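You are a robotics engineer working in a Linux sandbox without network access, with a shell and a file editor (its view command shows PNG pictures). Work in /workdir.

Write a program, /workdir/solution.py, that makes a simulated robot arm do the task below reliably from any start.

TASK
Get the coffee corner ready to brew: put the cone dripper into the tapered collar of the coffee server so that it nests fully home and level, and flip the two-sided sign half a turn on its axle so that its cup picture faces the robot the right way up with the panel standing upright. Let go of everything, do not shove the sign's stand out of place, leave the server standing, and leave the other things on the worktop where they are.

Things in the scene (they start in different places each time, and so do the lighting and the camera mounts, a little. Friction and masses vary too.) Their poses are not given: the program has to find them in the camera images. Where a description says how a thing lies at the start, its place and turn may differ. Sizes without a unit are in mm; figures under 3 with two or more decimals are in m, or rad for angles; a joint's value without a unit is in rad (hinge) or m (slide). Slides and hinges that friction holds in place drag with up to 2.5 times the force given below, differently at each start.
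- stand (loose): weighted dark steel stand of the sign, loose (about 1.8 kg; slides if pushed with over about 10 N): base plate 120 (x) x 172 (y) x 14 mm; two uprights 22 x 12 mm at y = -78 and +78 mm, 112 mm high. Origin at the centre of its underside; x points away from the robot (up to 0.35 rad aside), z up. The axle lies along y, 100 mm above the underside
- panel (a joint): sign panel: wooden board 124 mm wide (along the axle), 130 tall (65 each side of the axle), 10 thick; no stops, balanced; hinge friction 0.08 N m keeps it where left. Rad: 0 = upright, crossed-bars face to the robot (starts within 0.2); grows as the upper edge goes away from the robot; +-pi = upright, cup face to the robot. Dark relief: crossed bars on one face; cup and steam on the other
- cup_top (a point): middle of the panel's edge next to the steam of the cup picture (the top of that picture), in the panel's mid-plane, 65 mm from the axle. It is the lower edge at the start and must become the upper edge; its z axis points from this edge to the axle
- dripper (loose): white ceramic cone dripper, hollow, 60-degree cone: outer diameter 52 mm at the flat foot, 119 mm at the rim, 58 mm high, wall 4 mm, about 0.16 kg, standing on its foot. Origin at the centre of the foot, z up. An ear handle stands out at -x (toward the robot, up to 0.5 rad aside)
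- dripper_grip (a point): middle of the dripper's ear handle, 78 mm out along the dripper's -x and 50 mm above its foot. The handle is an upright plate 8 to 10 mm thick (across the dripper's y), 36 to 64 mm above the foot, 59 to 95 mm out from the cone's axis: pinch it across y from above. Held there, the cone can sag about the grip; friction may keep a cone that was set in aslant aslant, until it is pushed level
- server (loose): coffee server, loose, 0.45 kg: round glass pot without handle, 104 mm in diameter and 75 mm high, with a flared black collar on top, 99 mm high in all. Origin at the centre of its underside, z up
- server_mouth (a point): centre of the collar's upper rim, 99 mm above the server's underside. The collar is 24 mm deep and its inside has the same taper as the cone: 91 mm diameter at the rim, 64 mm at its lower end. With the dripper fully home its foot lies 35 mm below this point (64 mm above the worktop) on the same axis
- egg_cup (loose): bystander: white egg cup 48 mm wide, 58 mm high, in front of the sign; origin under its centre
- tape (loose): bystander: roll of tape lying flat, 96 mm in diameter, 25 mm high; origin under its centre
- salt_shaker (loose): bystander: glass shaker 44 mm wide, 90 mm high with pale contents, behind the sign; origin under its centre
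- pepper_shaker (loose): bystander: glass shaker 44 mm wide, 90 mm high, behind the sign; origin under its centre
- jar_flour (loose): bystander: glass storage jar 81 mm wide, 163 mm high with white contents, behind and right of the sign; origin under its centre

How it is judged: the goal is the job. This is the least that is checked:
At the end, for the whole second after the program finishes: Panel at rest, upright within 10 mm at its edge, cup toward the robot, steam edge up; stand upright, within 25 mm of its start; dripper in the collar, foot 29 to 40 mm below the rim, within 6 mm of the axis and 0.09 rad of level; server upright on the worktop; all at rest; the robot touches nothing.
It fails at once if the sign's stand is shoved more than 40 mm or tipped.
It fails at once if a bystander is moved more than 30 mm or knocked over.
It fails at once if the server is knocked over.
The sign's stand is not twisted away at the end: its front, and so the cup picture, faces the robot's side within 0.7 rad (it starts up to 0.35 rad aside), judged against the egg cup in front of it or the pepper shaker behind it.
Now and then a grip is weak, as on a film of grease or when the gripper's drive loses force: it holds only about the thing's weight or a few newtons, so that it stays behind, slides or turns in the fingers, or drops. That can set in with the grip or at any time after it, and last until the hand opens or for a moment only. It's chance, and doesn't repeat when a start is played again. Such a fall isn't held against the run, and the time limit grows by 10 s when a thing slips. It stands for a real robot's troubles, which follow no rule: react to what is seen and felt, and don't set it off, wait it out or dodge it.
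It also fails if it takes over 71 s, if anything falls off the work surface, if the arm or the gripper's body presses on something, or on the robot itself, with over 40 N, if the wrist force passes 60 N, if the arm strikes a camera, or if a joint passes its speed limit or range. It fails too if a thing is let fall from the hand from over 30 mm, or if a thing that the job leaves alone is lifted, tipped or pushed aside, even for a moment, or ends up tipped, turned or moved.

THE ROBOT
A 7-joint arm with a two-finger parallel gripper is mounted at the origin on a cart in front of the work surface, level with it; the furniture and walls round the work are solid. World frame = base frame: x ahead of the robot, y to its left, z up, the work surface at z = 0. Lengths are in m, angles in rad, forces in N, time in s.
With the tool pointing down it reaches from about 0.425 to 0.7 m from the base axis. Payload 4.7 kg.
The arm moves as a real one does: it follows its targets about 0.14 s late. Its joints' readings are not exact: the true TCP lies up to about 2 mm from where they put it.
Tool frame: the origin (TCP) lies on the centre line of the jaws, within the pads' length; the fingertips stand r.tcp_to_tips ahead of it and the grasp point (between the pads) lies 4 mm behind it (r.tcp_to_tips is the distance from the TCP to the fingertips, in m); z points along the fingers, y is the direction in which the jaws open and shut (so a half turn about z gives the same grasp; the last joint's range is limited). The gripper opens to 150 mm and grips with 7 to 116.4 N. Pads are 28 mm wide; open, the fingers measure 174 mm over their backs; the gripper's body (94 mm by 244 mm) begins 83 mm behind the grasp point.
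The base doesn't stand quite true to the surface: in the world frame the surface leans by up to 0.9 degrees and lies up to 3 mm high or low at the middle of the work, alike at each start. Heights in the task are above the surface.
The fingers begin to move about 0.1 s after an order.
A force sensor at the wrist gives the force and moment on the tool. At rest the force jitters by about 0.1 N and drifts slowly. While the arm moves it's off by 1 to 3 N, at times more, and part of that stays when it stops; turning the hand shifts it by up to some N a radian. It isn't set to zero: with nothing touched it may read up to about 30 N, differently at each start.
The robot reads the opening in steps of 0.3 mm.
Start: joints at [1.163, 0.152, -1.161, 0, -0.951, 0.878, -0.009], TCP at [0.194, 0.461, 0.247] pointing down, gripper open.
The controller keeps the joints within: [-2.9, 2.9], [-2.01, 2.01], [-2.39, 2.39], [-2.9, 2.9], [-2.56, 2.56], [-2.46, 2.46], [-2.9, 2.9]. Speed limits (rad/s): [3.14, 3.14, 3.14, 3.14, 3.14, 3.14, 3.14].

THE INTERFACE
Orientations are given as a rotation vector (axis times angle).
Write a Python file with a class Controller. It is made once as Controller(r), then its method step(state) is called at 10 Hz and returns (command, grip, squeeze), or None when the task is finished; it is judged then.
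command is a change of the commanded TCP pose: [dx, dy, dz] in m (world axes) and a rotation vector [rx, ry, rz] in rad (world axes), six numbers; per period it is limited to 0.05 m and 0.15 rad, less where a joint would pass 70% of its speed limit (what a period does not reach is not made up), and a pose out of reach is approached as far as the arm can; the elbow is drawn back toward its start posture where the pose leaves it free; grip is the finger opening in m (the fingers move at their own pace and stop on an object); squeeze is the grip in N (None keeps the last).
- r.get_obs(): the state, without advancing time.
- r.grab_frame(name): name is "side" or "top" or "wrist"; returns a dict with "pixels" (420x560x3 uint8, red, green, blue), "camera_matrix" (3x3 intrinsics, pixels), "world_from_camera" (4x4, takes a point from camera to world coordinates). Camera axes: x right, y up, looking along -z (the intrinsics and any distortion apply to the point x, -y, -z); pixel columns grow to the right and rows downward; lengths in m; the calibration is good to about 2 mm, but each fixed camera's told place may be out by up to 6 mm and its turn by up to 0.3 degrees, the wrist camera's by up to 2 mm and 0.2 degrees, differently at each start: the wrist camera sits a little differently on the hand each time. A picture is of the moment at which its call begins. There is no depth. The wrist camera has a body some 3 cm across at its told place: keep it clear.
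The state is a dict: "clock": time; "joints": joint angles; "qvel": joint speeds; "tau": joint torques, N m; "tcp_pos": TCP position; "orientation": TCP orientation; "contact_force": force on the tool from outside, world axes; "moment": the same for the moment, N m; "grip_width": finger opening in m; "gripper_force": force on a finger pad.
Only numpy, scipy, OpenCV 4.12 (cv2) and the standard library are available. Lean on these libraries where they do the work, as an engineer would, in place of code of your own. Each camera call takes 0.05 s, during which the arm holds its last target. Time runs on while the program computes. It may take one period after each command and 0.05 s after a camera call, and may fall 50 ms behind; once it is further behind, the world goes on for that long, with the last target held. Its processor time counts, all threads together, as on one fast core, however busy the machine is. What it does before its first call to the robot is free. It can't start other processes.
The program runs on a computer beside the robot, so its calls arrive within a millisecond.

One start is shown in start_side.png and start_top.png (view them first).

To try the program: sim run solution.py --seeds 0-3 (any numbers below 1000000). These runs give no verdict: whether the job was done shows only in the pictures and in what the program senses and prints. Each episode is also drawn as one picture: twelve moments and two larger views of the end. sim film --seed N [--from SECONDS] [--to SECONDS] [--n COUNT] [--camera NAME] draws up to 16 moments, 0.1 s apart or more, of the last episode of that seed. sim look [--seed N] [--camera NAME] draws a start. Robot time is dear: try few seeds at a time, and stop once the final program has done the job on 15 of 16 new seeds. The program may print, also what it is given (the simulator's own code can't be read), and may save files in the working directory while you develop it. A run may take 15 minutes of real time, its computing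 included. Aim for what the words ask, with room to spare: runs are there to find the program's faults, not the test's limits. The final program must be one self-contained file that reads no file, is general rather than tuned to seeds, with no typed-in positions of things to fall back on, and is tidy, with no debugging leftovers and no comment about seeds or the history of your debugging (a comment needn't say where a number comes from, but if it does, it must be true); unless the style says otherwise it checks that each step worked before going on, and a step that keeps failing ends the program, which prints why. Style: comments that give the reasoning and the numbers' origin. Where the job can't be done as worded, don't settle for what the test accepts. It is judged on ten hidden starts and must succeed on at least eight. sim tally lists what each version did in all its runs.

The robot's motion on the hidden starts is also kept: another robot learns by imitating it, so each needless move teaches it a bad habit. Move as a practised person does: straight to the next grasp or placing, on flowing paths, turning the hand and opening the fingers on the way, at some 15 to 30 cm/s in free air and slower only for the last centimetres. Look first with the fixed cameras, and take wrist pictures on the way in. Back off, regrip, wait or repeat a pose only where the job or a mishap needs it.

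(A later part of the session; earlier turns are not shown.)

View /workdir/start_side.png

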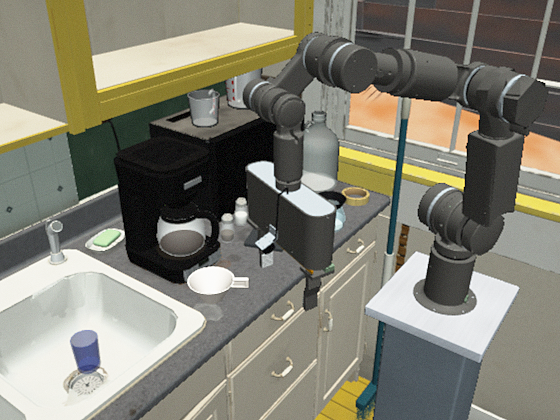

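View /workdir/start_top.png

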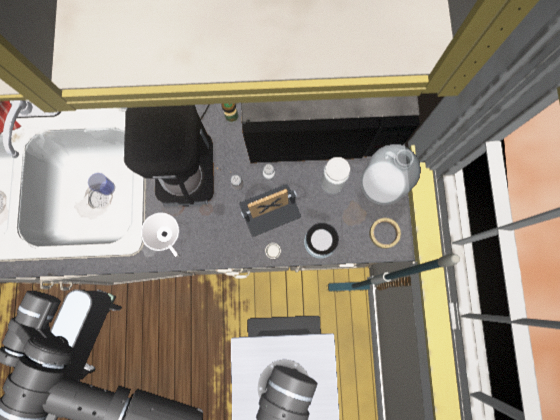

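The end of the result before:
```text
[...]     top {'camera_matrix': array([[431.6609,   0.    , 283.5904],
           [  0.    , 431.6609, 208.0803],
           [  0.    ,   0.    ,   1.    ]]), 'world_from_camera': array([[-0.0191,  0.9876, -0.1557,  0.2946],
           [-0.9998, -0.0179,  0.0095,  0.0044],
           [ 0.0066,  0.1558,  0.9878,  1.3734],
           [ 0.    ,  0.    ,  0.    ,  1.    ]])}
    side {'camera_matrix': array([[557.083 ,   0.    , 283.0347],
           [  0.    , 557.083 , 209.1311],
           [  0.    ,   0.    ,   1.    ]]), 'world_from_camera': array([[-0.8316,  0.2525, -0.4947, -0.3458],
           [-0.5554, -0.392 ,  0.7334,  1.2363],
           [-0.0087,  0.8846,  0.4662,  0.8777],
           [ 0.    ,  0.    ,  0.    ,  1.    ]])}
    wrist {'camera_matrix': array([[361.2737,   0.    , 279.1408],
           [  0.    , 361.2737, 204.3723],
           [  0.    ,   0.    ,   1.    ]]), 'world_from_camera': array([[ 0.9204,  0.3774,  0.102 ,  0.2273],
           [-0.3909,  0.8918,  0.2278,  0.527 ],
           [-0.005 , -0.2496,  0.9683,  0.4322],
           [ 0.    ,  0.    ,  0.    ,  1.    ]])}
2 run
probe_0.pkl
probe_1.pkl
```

```bash
cd /workdir; python3 -c "
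import cv2,numpy as np,pickle
from scipy.spatial.transform import Rotation as R
np.set_printoptions(precision=4,suppress=True)
st,fr=pickle.load(open('data/probe_0.pkl','rb'))
T=np.eye(4);T[:3,:3]=R.from_rotvec(st['orientation']).as_matrix();T[:3,3]=st['tcp_pos']
print(np.linalg.inv(T)@fr['wrist']['world_from_camera'])
def proj(f,P):
    W=f['world_from_camera'];c=(np.atleast_2d(P)-W[:3,3])@W[:3,:3]*[1,-1,-1];u=c@f['camera_matrix'].T;return u[:,:2]/u[:,2:]
for n in ('top','side'):
    f=fr[n];im=cv2.resize(f['pixels'][...,::-1],None,fx=3,fy=3,interpolation=cv2.INTER_CUBIC)
    for x in np.arange(.3,.91,.1):
        for y in np.arange(-.5,.51,.1):
            u=proj(f,[x,y,0])[0]*3+1;cv2.circle(im,tuple(u.astype(int)),2,(0,0,255),-1)
            if n=='top':cv2.putText(im,'%.1f,%.1f'%(x,y),tuple(u.astype(int)),0,.35,(0,255,0))
    for a in(-.047,.047):
      for b in (-.122,.122):
        u=proj(f,(T@[a,b,-.087,1])[:3])[0]*3+1;cv2.circle(im,tuple(u.astype(int)),3,(0,255,255),-1)
    u=proj(f,fr['wrist']['world_from_camera'][:3,3])[0]*3+1;cv2.circle(im,tuple(u.astype(int)),4,(255,0,255),-1)
    u=proj(f,T[:3,3])[0]*3+1;cv2.circle(im,tuple(u.astype(int)),4,(255,255,0),-1)
    cv2.imwrite(n+'.png',im)
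"
```

View /workdir/top.png

View /workdir/side.png

```text
[[-0.0009 -0.973  -0.2306 -0.0746]
 [-1.      0.001  -0.0002 -0.0032]
 [ 0.0004  0.2306 -0.973  -0.1962]
 [ 0.      0.      0.      1.    ]]
```

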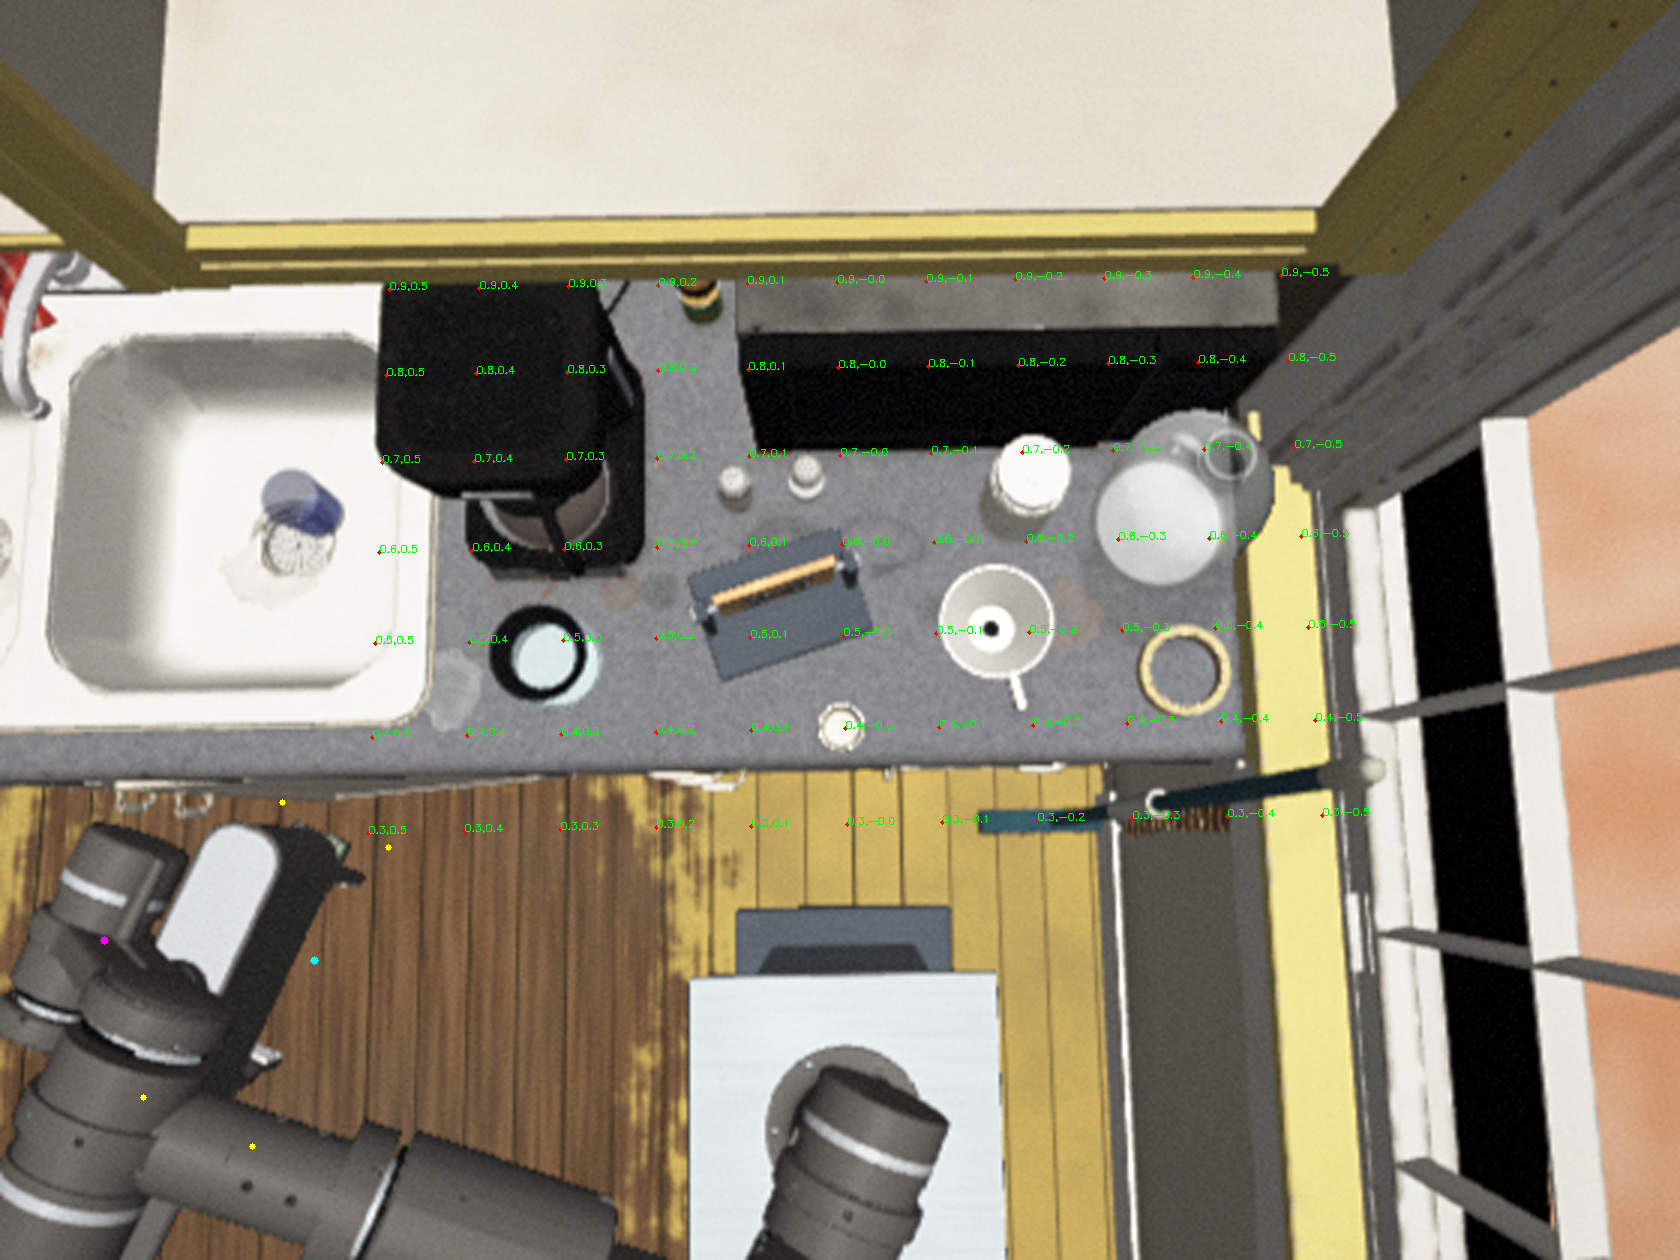

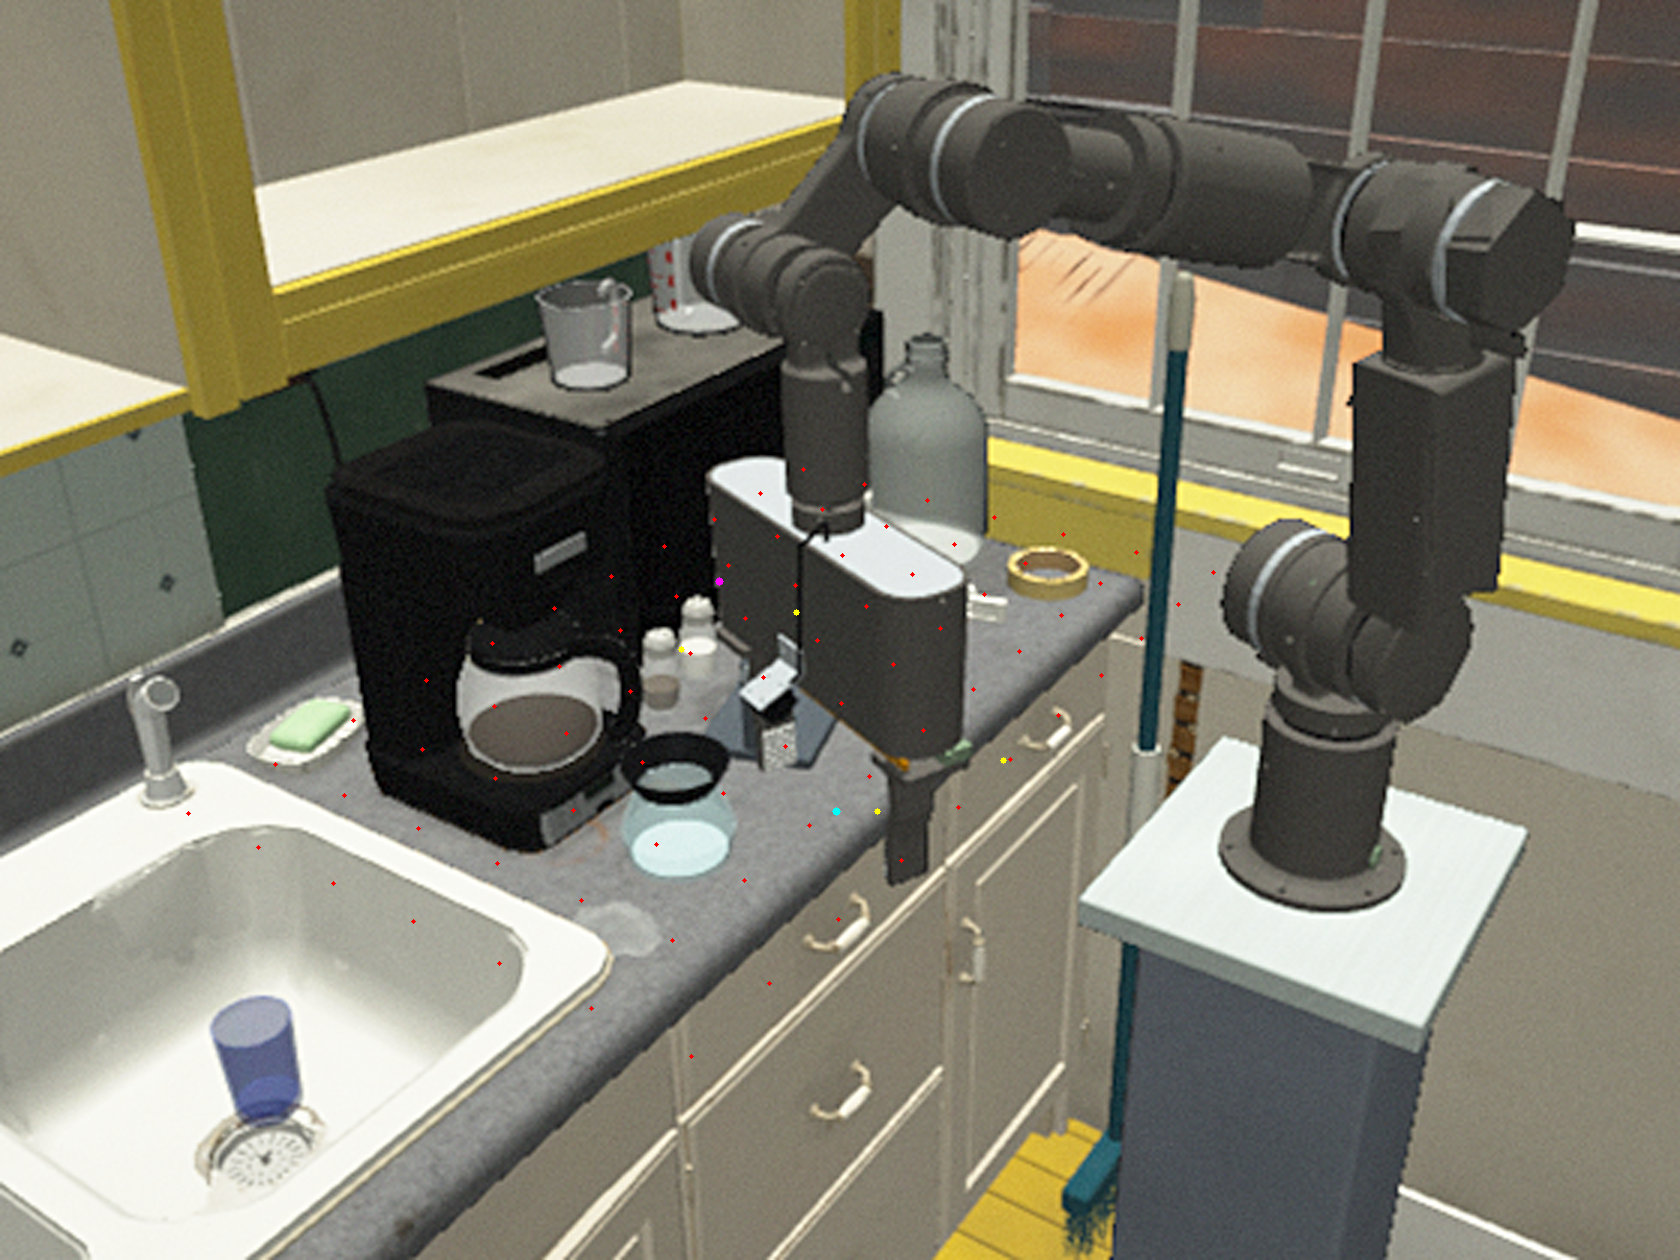

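```bash
cd /workdir; cat > dev/u.py <<'E'
import cv2,numpy as np,pickle
from scipy.spatial.transform import Rotation as R
np.set_printoptions(precision=4,suppress=True,linewidth=170)
def proj(f,P):
    W=f['world_from_camera'];c=(np.atleast_2d(P)-W[:3,3])@W[:3,:3]*[1,-1,-1];u=c@f['camera_matrix'].T;return u[:,:2]/u[:,2:]
def ray(f,u):
    W=f['world_from_camera'];d=W[:3,:3]@(np.linalg.inv(f['camera_matrix'])@[u[0],u[1],1]*[1,-1,-1]);return W[:3,3],d/np.linalg.norm(d)
def tri(*a):
    A=0;b=0
    for f,u in a:
        o,d=ray(f,u);M=np.eye(3)-np.outer(d,d);A=A+M;b=b+M@o
    return np.linalg.solve(A,b)
def onz(f,u,z,ax=2):
    o,d=ray(f,u);return o+d*(z-o[ax])/d[ax]
E
cd dev; python3 -c "
from u import *
st,fr=pickle.load(open('../data/probe_0.pkl','rb'))
T=np.eye(4);T[:3,:3]=R.from_rotvec(st['orientation']).as_matrix();T[:3,3]=st['tcp_pos']
t,s,w=fr['top'],fr['side'],fr['wrist']
k=lambda a,b:((a-1)/3,(b-1)/3)
tool=lambda p:(np.linalg.inv(T)@[*p,1])[:3]
print('broom top',tri((t,k(1372,768)),(s,k(1183,282))))
print('bottle top',tri((t,k(1228,455)),(s,k(927,342))))
print('shelf corner',tri((t,k(188,228)),(s,k(272,292))))
print('micro corner',tri((t,k(738,335)),(s,k(598,430))))
print('coffee label',tri((t,k(497,495)),(s,k(560,552))))
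print('bracket tip',tool(tri((w,(213,168)),(s,k(757,710)))),tool(tri((w,(323,168)),(s,k(740,695)))))
print('bracket root',tool(tri((w,(208,315)),(s,k(797,675)))),tool(tri((w,(190,370)),(s,k(795,648)))))
print('finger tip', tool(tri((w,(403,230)),(s,k(765,770)))))
"
python3 -c "
from u import *
st,fr=pickle.load(open('../data/probe_1.pkl','rb'))
cv2.imwrite('../m.png',cv2.resize(fr['side']['pixels'][140:330,200:380,::-1],None,fx=6,fy=6,interpolation=cv2.INTER_CUBIC))"
```

View /workdir/m.png

```text
broom top [ 0.3323 -0.405   0.3724]
bottle top [ 0.6106 -0.3404  0.2762]
shelf corner [0.715  0.4513 0.5183]
micro corner [0.7265 0.0889 0.2845]
coffee label [0.5871 0.3001 0.2712]
bracket tip [-0.0632  0.0128 -0.1091] [-0.0618 -0.0137 -0.1066]
bracket root [-0.0327  0.0125 -0.1241] [-0.0332  0.0119 -0.1432]
finger tip [-0.0131 -0.0736  0.0004]
```

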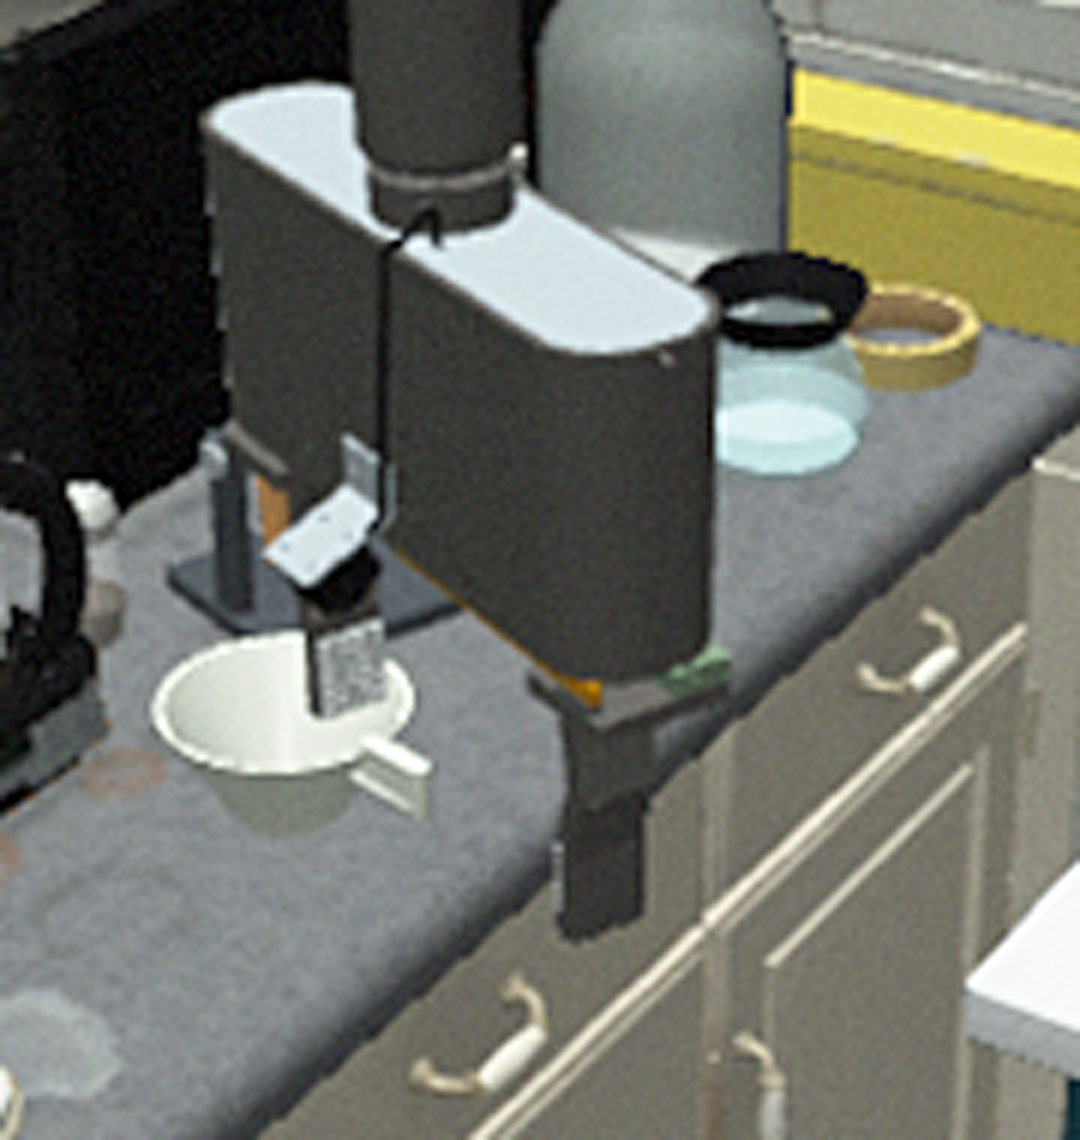

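```bash
cd /workdir; mkdir -p looks; time (for s in $(seq 0 79); do p=$(sim look --seed $s --camera top | awk '{print $2}'); mv $p looks/top_$s.png; done); ls looks | wc -l
```

```bash
cd /workdir; cat > dev/probe2.py <<'E'
import numpy as np, pickle, os
from scipy.spatial.transform import Rotation as R
def hand(yaw,tilt=0): return R.from_euler('ZY',[yaw,np.pi-tilt])
class Controller:
    def __init__(s,r):
        s.r=r; s.log=[]; s.fr=[]; s.g=s.run()
    def step(s,st):
        s.st=st
        try: return next(s.g)
        except StopIteration:
            pickle.dump((s.log,s.fr),open('/workdir/data/fly.pkl','wb')); return None
    def go(s,q,T,grip,hold=0,cams=('wrist',)):
        q=np.array(q,float);q0=s.q.copy();n=int(T*10)
        for i in range(1,n+1+hold):
            u=min(i/n,1);u=u*u*(3-2*u);qq=q0+(q-q0)*u
            d=np.r_[qq[:3]-s.q[:3],(hand(*qq[3:])*hand(*s.q[3:]).inv()).as_rotvec()];s.q=qq
            s.log.append((s.st,qq))
            if i%3==0: s.fr.append(('wrist',s.r.get_obs(),s.r.grab_frame('wrist')))
            yield d,grip,20
        for c in cams: s.fr.append((c,s.r.get_obs(),s.r.grab_frame(c)))
    def run(s):
        M=R.from_rotvec(s.st['orientation']).as_matrix()
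        s.q=np.r_[s.st['tcp_pos'],np.arctan2(-M[1,0],-M[0,0]),0]
        yield from s.go(s.q,.5,.15,cams=('top',))
        yield from s.go([.36,.27,.22,.5,0],1.5,0,4)
        yield from s.go([.41,.04,.23,.3,0],1.5,0,4,('side','top'))
        yield from s.go([.55,.06,.22,.3,.3],1.2,0,4,('side',))
        yield from s.go([.40,-.17,.22,.25,0],1.5,.05,4,('side',))
        yield from s.go([.40,-.17,.13,.25,0],.8,.05,4,('side',))
        yield from s.go([.33,-.05,.13,0,0],1.2,.05,4,('side',))
E
sim run dev/probe2.py --seeds 0; cd dev; python3 -c "
from u import *
from probe2 import hand
log,fr=pickle.load(open('../data/fly.pkl','rb'))
for st,q in log[::2]:
    print('%.2f'%st['clock'],q[:3],(st['tcp_pos']-q[:3])*1000//.1/10,(R.from_rotvec(st['orientation'])*hand(*q[3:]).inv()).as_rotvec().round(3),st['joints'].round(2),st['contact_force'].round(1),st['moment'].round(2),round(st['grip_width'],3))
"
```

```text
80

real	5m0.488s
user	0m3.097s
sys	0m0.751s
```

```text
seed 0: ran (13.95 s)
  peaks (forces smoothed over 0.04 s; joint_speed as a share of its limit): {'wrist_N': 5.07, 'joint_speed': 0.19}
seed 0 drawn, picture: /workdir/pics/film_3_0.png
1 run
0.00 [0.1928 0.4564 0.2374] [0. 0. 0.] [-0.016  0.012 -0.   ] [ 1.16  0.16 -1.17  0.   -0.96  0.87 -0.01] [  5.    9.7 -16.2] [ 0.43 -0.05  0.1 ] 0.15
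0.20 [0.1928 0.4564 0.2374] [0.4 0.6 1.3] [-0.013  0.01  -0.   ] [ 1.16  0.16 -1.17  0.   -0.96  0.87 -0.01] [  4.9  10.7 -11.5] [ 0.5  -0.07  0.1 ] 0.15
0.45 [0.1928 0.4564 0.2374] [0.2 0.  0.3] [-0.016  0.012 -0.   ] [ 1.16  0.16 -1.17  0.   -0.96  0.87 -0.01] [  5.    9.7 -14.9] [ 0.43 -0.04  0.1 ] 0.15
0.70 [0.2009 0.4474 0.2366] [-7.8  9.4  1.7] [-0.014  0.011  0.032] [ 1.16  0.16 -1.17  0.   -0.96  0.87 -0.01] [  4.7  10.3 -12.8] [ 0.5  -0.06  0.1 ] 0.15
0.95 [0.2221 0.4237 0.2344] [-24.7  29.7   9.2] [-0.003  0.005  0.097] [ 1.15  0.14 -1.18  0.   -0.96  0.87  0.  ] [  4.8  10.2 -13.3] [ 0.5  -0.05  0.1 ] 0.104
1.15 [0.2517 0.3908 0.2313] [-33.9  42.8  12.1] [0.    0.001 0.145] [ 1.09  0.11 -1.21  0.   -0.96  0.86  0.02] [  5.5  10.7 -13.2] [ 0.5  -0.02  0.11] 0.061
1.40 [0.2848 0.3539 0.2279] [-33.9  44.1  12.9] [-0.002  0.002  0.15 ] [ 1.    0.07 -1.25  0.   -0.98  0.84  0.05] [  5.9  11.7 -13.7] [ 0.52 -0.1   0.1 ] 0.006
1.65 [0.3167 0.3183 0.2245] [-30.4  38.8  12.7] [-0.003  0.003  0.134] [ 0.88  0.04 -1.29  0.   -0.99  0.82  0.08] [  6.7  10.4 -12.2] [ 0.49 -0.13  0.09] 0.0
1.85 [0.3426 0.2894 0.2218] [-30.6  38.3  12.5] [-0.003  0.003  0.132] [ 0.8   0.02 -1.32 -0.   -0.99  0.81  0.1 ] [  7.4   9.3 -13.8] [ 0.48 -0.15  0.1 ] 0.0
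2.10 [0.3579 0.2724 0.2202] [-16.6  22.   11.2] [-0.003  0.003  0.075] [ 0.7   0.02 -1.33 -0.   -0.99  0.81  0.12] [  9.    7.3 -12.9] [ 0.27 -0.4   0.09] 0.0
2.35 [0.36 0.27 0.22] [-0.2  2.8 10.5] [-0.005 -0.002  0.01 ] [ 0.64  0.02 -1.33 -0.01 -0.99  0.8   0.13] [  8.2   7.7 -13.2] [ 0.37 -0.27  0.08] 0.0
2.55 [0.36 0.27 0.22] [ 0.1  3.5 10.4] [ 0.    -0.     0.004] [ 0.64  0.02 -1.33  0.   -0.99  0.8   0.14] [  7.    9.5 -13.4] [ 0.55 -0.16  0.09] 0.0
2.80 [0.3606 0.2671 0.2201] [0.3 6.8 9.5] [ 0.    -0.     0.006] [ 0.64  0.02 -1.33 -0.   -0.99  0.8   0.14] [  7.6   9.  -13.4] [ 0.49 -0.2   0.09] 0.0
3.05 [0.3652 0.2461 0.221 ] [-3.8 26.6  7.1] [-0.001  0.001  0.024] [ 0.64  0.02 -1.33 -0.   -0.99  0.8   0.13] [  7.5   9.  -12.8] [ 0.51 -0.2   0.09] 0.0
3.30 [0.373  0.2104 0.2226] [-6.1 47.   6.2] [ 0.003 -0.004  0.044] [ 0.6   0.   -1.35 -0.   -1.    0.79  0.11] [  8.5   9.  -13.3] [ 0.51 -0.28  0.09] 0.0
3.55 [0.3825 0.1665 0.2245] [-6.7 48.3  6.8] [ 0.    -0.001  0.038] [ 0.51 -0.03 -1.38 -0.   -1.01  0.79  0.06] [  8.    8.2 -14.2] [ 0.49 -0.21  0.08] 0.0
3.75 [0.3924 0.121  0.2265] [-9.2 57.6  6.6] [ 0.    -0.001  0.05 ] [ 0.43 -0.06 -1.4  -0.   -1.02  0.78  0.  ] [  7.4   9.  -13.5] [ 0.5  -0.2   0.09] 0.0
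4.00 [0.4012 0.0803 0.2282] [-7.4 48.7  6.9] [ 0.    -0.     0.037] [ 0.31 -0.08 -1.41  0.   -1.03  0.78 -0.07] [  6.6   9.6 -13.5] [ 0.53 -0.21  0.08] 0.0
4.25 [0.4076 0.0512 0.2295] [-3.5 30.9  7.5] [-0.004 -0.002  0.02 ] [ 0.19 -0.09 -1.41 -0.   -1.04  0.78 -0.14] [  8.    6.3 -12.4] [ 0.33 -0.25  0.07] 0.0
4.45 [0.41 0.04 0.23] [-2.  18.7  6.8] [-0.    -0.001  0.012] [ 0.13 -0.09 -1.41 -0.   -1.04  0.78 -0.18] [  8.4   7.4 -14.2] [ 0.31 -0.25  0.08] 0.0
4.70 [0.41 0.04 0.23] [-0.9  4.5  7.8] [-0.     0.002  0.002] [ 0.1  -0.09 -1.41 -0.   -1.04  0.79 -0.2 ] [  8.3   5.6 -13.5] [ 0.17 -0.31  0.08] 0.0
4.95 [0.41 0.04 0.23] [0.7 4.5 8.7] [0.    0.    0.004] [ 0.1  -0.08 -1.4   0.   -1.04  0.79 -0.21] [  7.9   8.4 -13.4] [ 0.46 -0.25  0.07] 0.0
5.25 [0.4204 0.0415 0.2293] [-9.5  3.1  9.6] [-0.006  0.022  0.004] [ 0.1  -0.08 -1.4   0.   -1.04  0.79 -0.21] [  7.6   8.1 -13.2] [ 0.47 -0.24  0.08] 0.0
5.50 [0.4463 0.0452 0.2274] [-27.4   0.1  10.6] [-0.018  0.06   0.004] [ 0.09 -0.08 -1.4   0.   -1.02  0.78 -0.21] [  6.6   7.9 -12.7] [ 0.46 -0.14  0.08] 0.0
5.70 [0.48  0.05  0.225] [-37.6  -1.3  11.5] [-0.025  0.08   0.004] [ 0.08 -0.07 -1.4   0.01 -1.    0.75 -0.22] [  7.5   8.  -12.4] [ 0.43 -0.07  0.09] 0.0
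5.95 [0.5137 0.0548 0.2226] [-36.6  -1.2  13.1] [-0.025  0.077  0.004] [ 0.07 -0.05 -1.4   0.03 -0.95  0.7  -0.23] [  8.7   8.3 -12. ] [0.37 0.09 0.1 ] 0.0
6.20 [0.5396 0.0585 0.2207] [-25.2   0.3  13.8] [-0.018  0.053  0.003] [ 0.06 -0.03 -1.41  0.05 -0.91  0.64 -0.24] [  6.8   8.  -11.9] [0.3  0.31 0.11] 0.0
6.40 [0.55 0.06 0.22] [-13.1   2.2  10.9] [-0.01   0.029  0.004] [ 0.05 -0.02 -1.42  0.06 -0.88  0.61 -0.25] [  8.    8.4 -12.8] [0.28 0.28 0.12] 0.0
6.65 [0.55 0.06 0.22] [-0.2  4.   9.3] [-0.002  0.003  0.003] [ 0.05 -0.01 -1.42  0.07 -0.86  0.58 -0.25] [  8.3   8.3 -12.3] [0.26 0.35 0.12] 0.0
6.90 [0.55 0.06 0.22] [1.2 4.3 9.1] [-0.001 -0.     0.004] [ 0.05 -0.01 -1.42  0.07 -0.86  0.58 -0.25] [  7.5   8.4 -11.9] [0.26 0.39 0.13] 0.0
7.15 [0.5427 0.0488 0.22  ] [ 8.5 15.2  9. ] [ 0.003 -0.014  0.006] [ 0.05 -0.01 -1.42  0.07 -0.86  0.58 -0.25] [  7.6   8.9 -11.9] [0.29 0.4  0.14] 0.0
7.40 [0.5237 0.0197 0.22  ] [22.5 37.   7. ] [ 0.01  -0.038  0.016] [ 0.03 -0.01 -1.42  0.08 -0.86  0.59 -0.27] [  8.1   9.  -11.9] [0.3  0.34 0.13] 0.044
7.60 [ 0.4972 -0.021   0.22  ] [31.9 51.5  8.3] [ 0.016 -0.058  0.018] [-0.02 -0.03 -1.43  0.08 -0.89  0.61 -0.31] [  7.9   9.4 -12.8] [0.36 0.28 0.14] 0.05
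7.85 [ 0.4675 -0.0665  0.22  ] [35.7 53.3  8.7] [ 0.02  -0.066  0.009] [-0.1  -0.05 -1.43  0.08 -0.92  0.65 -0.38] [  8.9   8.6 -11.8] [0.33 0.14 0.11] 0.05
8.10 [ 0.4389 -0.1104  0.22  ] [30.6 50.4  5.7] [ 0.021 -0.055  0.008] [-0.2  -0.05 -1.43  0.07 -0.95  0.7  -0.46] [  8.8   8.1 -11.8] [ 0.35 -0.04  0.09] 0.05
8.30 [ 0.4156 -0.1461  0.22  ] [26.8 47.8  4.7] [ 0.021 -0.05   0.008] [-0.28 -0.05 -1.42  0.05 -0.98  0.73 -0.53] [  8.8   7.6 -12.7] [ 0.38 -0.08  0.08] 0.05
8.55 [ 0.4019 -0.1671  0.22  ] [17.1 31.1  7.9] [ 0.014 -0.034  0.004] [-0.35 -0.05 -1.4   0.03 -0.99  0.76 -0.6 ] [  9.6  11.9 -12.8] [ 0.88 -0.33  0.09] 0.05
8.80 [ 0.4  -0.17  0.22] [3.4 7.2 8.6] [-0.    -0.005  0.001] [-0.4  -0.03 -1.38  0.   -1.    0.78 -0.65] [  7.5   5.9 -13.8] [ 0.2  -0.15  0.08] 0.05
9.00 [ 0.4  -0.17  0.22] [1.7 5.2 8.9] [ 0.002 -0.001  0.003] [-0.4  -0.03 -1.38  0.   -1.01  0.79 -0.65] [  7.8   7.8 -13. ] [ 0.45 -0.24  0.07] 0.05
9.25 [ 0.4    -0.17    0.2161] [ 1.4  4.6 12.9] [ 0.001 -0.     0.004] [-0.4  -0.03 -1.38  0.   -1.01  0.79 -0.66] [  7.8   8.1 -13.1] [ 0.46 -0.25  0.08] 0.05
9.50 [ 0.4    -0.17    0.1915] [ 1.9  4.1 37.2] [-0.001 -0.002  0.004] [-0.4  -0.03 -1.38  0.   -1.01  0.78 -0.66] [  7.7   8.2 -11.3] [ 0.47 -0.25  0.07] 0.05
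9.75 [ 0.4    -0.17    0.1585] [ 1.9  4.1 47. ] [-0.    -0.001  0.004] [-0.4  -0.03 -1.43 -0.   -0.99  0.74 -0.66] [  8.2   7.5 -13.4] [ 0.44 -0.28  0.07] 0.05
10.00 [ 0.4    -0.17    0.1339] [ 0.7  4.6 36.8] [0.001 0.002 0.004] [-0.4  -0.03 -1.51 -0.   -0.97  0.68 -0.66] [  7.6   9.  -13. ] [ 0.48 -0.23  0.07] 0.05
10.20 [ 0.4  -0.17  0.13] [ 0.8  4.6 17.6] [0.001 0.002 0.004] [-0.4  -0.02 -1.56  0.   -0.96  0.64 -0.66] [  7.7   8.6 -14.6] [ 0.47 -0.25  0.07] 0.05
10.45 [ 0.4  -0.17  0.13] [1.4 4.3 9.6] [-0.    -0.     0.004] [-0.4  -0.02 -1.58 -0.   -0.95  0.63 -0.66] [  8.    8.4 -13.3] [ 0.47 -0.26  0.07] 0.05
10.70 [ 0.3986 -0.1676  0.13  ] [2.8 1.9 9.2] [-0.    -0.     0.009] [-0.4  -0.02 -1.58 -0.   -0.95  0.63 -0.66] [  8.1   8.3 -13.1] [ 0.47 -0.25  0.08] 0.05
10.95 [ 0.3891 -0.1512  0.13  ] [ 11.  -13.8   7.1] [0.001 0.001 0.035] [-0.4  -0.02 -1.58 -0.   -0.95  0.63 -0.65] [  8.5   7.3 -14. ] [ 0.42 -0.27  0.07] 0.05
11.20 [ 0.3737 -0.1249  0.13  ] [ 20.2 -26.7   8.2] [-0.003 -0.005  0.06 ] [-0.38 -0.06 -1.62 -0.   -0.96  0.61 -0.59] [  7.1   8.4 -13.5] [ 0.44 -0.24  0.08] 0.05
11.45 [ 0.3563 -0.0951  0.13  ] [ 19.3 -25.7   8.7] [0.001 0.003 0.071] [-0.32 -0.12 -1.67 -0.   -0.98  0.61 -0.49] [  7.9   7.6 -14.4] [ 0.49 -0.26  0.08] 0.05
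11.65 [ 0.3409 -0.0688  0.13  ] [ 20.1 -28.3   9. ] [-0.001 -0.     0.067] [-0.27 -0.18 -1.72 -0.   -1.01  0.59 -0.38] [  8.2   5.5 -12.2] [ 0.25 -0.23  0.06] 0.05
11.90 [ 0.3314 -0.0524  0.13  ] [ 14.1 -13.4   9.2] [-0.     0.     0.053] [-0.2  -0.25 -1.77 -0.   -1.03  0.59 -0.26] [  8.9   6.7 -13.1] [ 0.42 -0.32  0.06] 0.05
12.15 [ 0.33 -0.05  0.13] [3.5 3.1 9.2] [0.    0.002 0.02 ] [-0.15 -0.29 -1.8  -0.   -1.05  0.58 -0.17] [  8.9   7.5 -13.4] [ 0.47 -0.32  0.06] 0.05
12.35 [ 0.33 -0.05  0.13] [1.5 5.  9.1] [-0.     0.     0.008] [-0.15 -0.3  -1.81 -0.   -1.05  0.58 -0.16] [  8.3   7.5 -13.2] [ 0.44 -0.29  0.06] 0.05
```

```bash
cd /workdir/dev; python3 -c "
from u import *
log,fr=pickle.load(open('../data/fly.pkl','rb'))
w=[f for f in fr if f[0]=='wrist']
for i,f in enumerate(w):print(i,f[1]['clock'],f[1]['tcp_pos'])
s=[f for f in fr if f[0]=='side']
ims=[w[i][2]['pixels'][...,::-1] for i in (5,6,9,10,11,12,21,23,26)]+[s[i][2]['pixels'][...,::-1] for i in (0,1,4)]
cv2.imwrite('../m.png',np.vstack([np.hstack(ims[i:i+3]) for i in (0,3,6,9)]))
ims=[cv2.imread(f'../looks/top_{i}.png')[140:290,130:430] for i in range(60)]
for i,m in enumerate(ims):cv2.putText(m,str(i),(5,145),0,.5,(0,255,0))
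cv2.imwrite('../m2.png',np.vstack([np.hstack(ims[i:i+6]) for i in range(0,60,6)]))
"
```

View /workdir/m.png

View /workdir/m2.png

```text
0 0.2 [0.1933 0.4571 0.2388]
1 0.8 [0.1937 0.4565 0.2389]
2 1.15 [0.2178 0.4336 0.2435]
3 1.5 [0.2644 0.3821 0.2393]
4 1.85 [0.3121 0.3277 0.2344]
5 2.2 [0.3495 0.2846 0.2307]
6 2.55 [0.3602 0.2736 0.2304]
7 2.8 [0.361  0.2739 0.2297]
8 3.05 [0.3614 0.2727 0.2282]
9 3.4 [0.3697 0.2411 0.23  ]
10 3.75 [0.3833 0.1786 0.2331]
11 4.1 [0.3984 0.1089 0.2361]
12 4.45 [0.408  0.0588 0.2368]
13 4.8 [0.4101 0.0446 0.2384]
14 5.35 [0.4111 0.0441 0.2386]
15 5.7 [0.4425 0.0488 0.2366]
16 6.05 [0.4947 0.0561 0.236 ]
17 6.4 [0.5369 0.0622 0.231 ]
18 6.75 [0.5509 0.0643 0.2292]
19 7.25 [0.5513 0.0624 0.2288]
20 7.6 [0.5292 0.0306 0.2283]
21 7.95 [ 0.4892 -0.0308  0.2278]
22 8.3 [ 0.4424 -0.0982  0.2247]
23 8.65 [ 0.412  -0.147   0.2284]
24 9.0 [ 0.4017 -0.1647  0.2289]
25 9.5 [ 0.402  -0.1658  0.2288]
26 9.85 [ 0.4015 -0.1657  0.1908]
27 10.2 [ 0.4008 -0.1654  0.1477]
28 10.55 [ 0.4015 -0.1657  0.1394]
29 10.95 [ 0.4001 -0.165   0.1371]
30 11.3 [ 0.3876 -0.1401  0.1385]
31 11.65 [ 0.3611 -0.097   0.139 ]
32 12.0 [ 0.3392 -0.0559  0.1392]
33 12.35 [ 0.3316 -0.0449  0.1391]
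```

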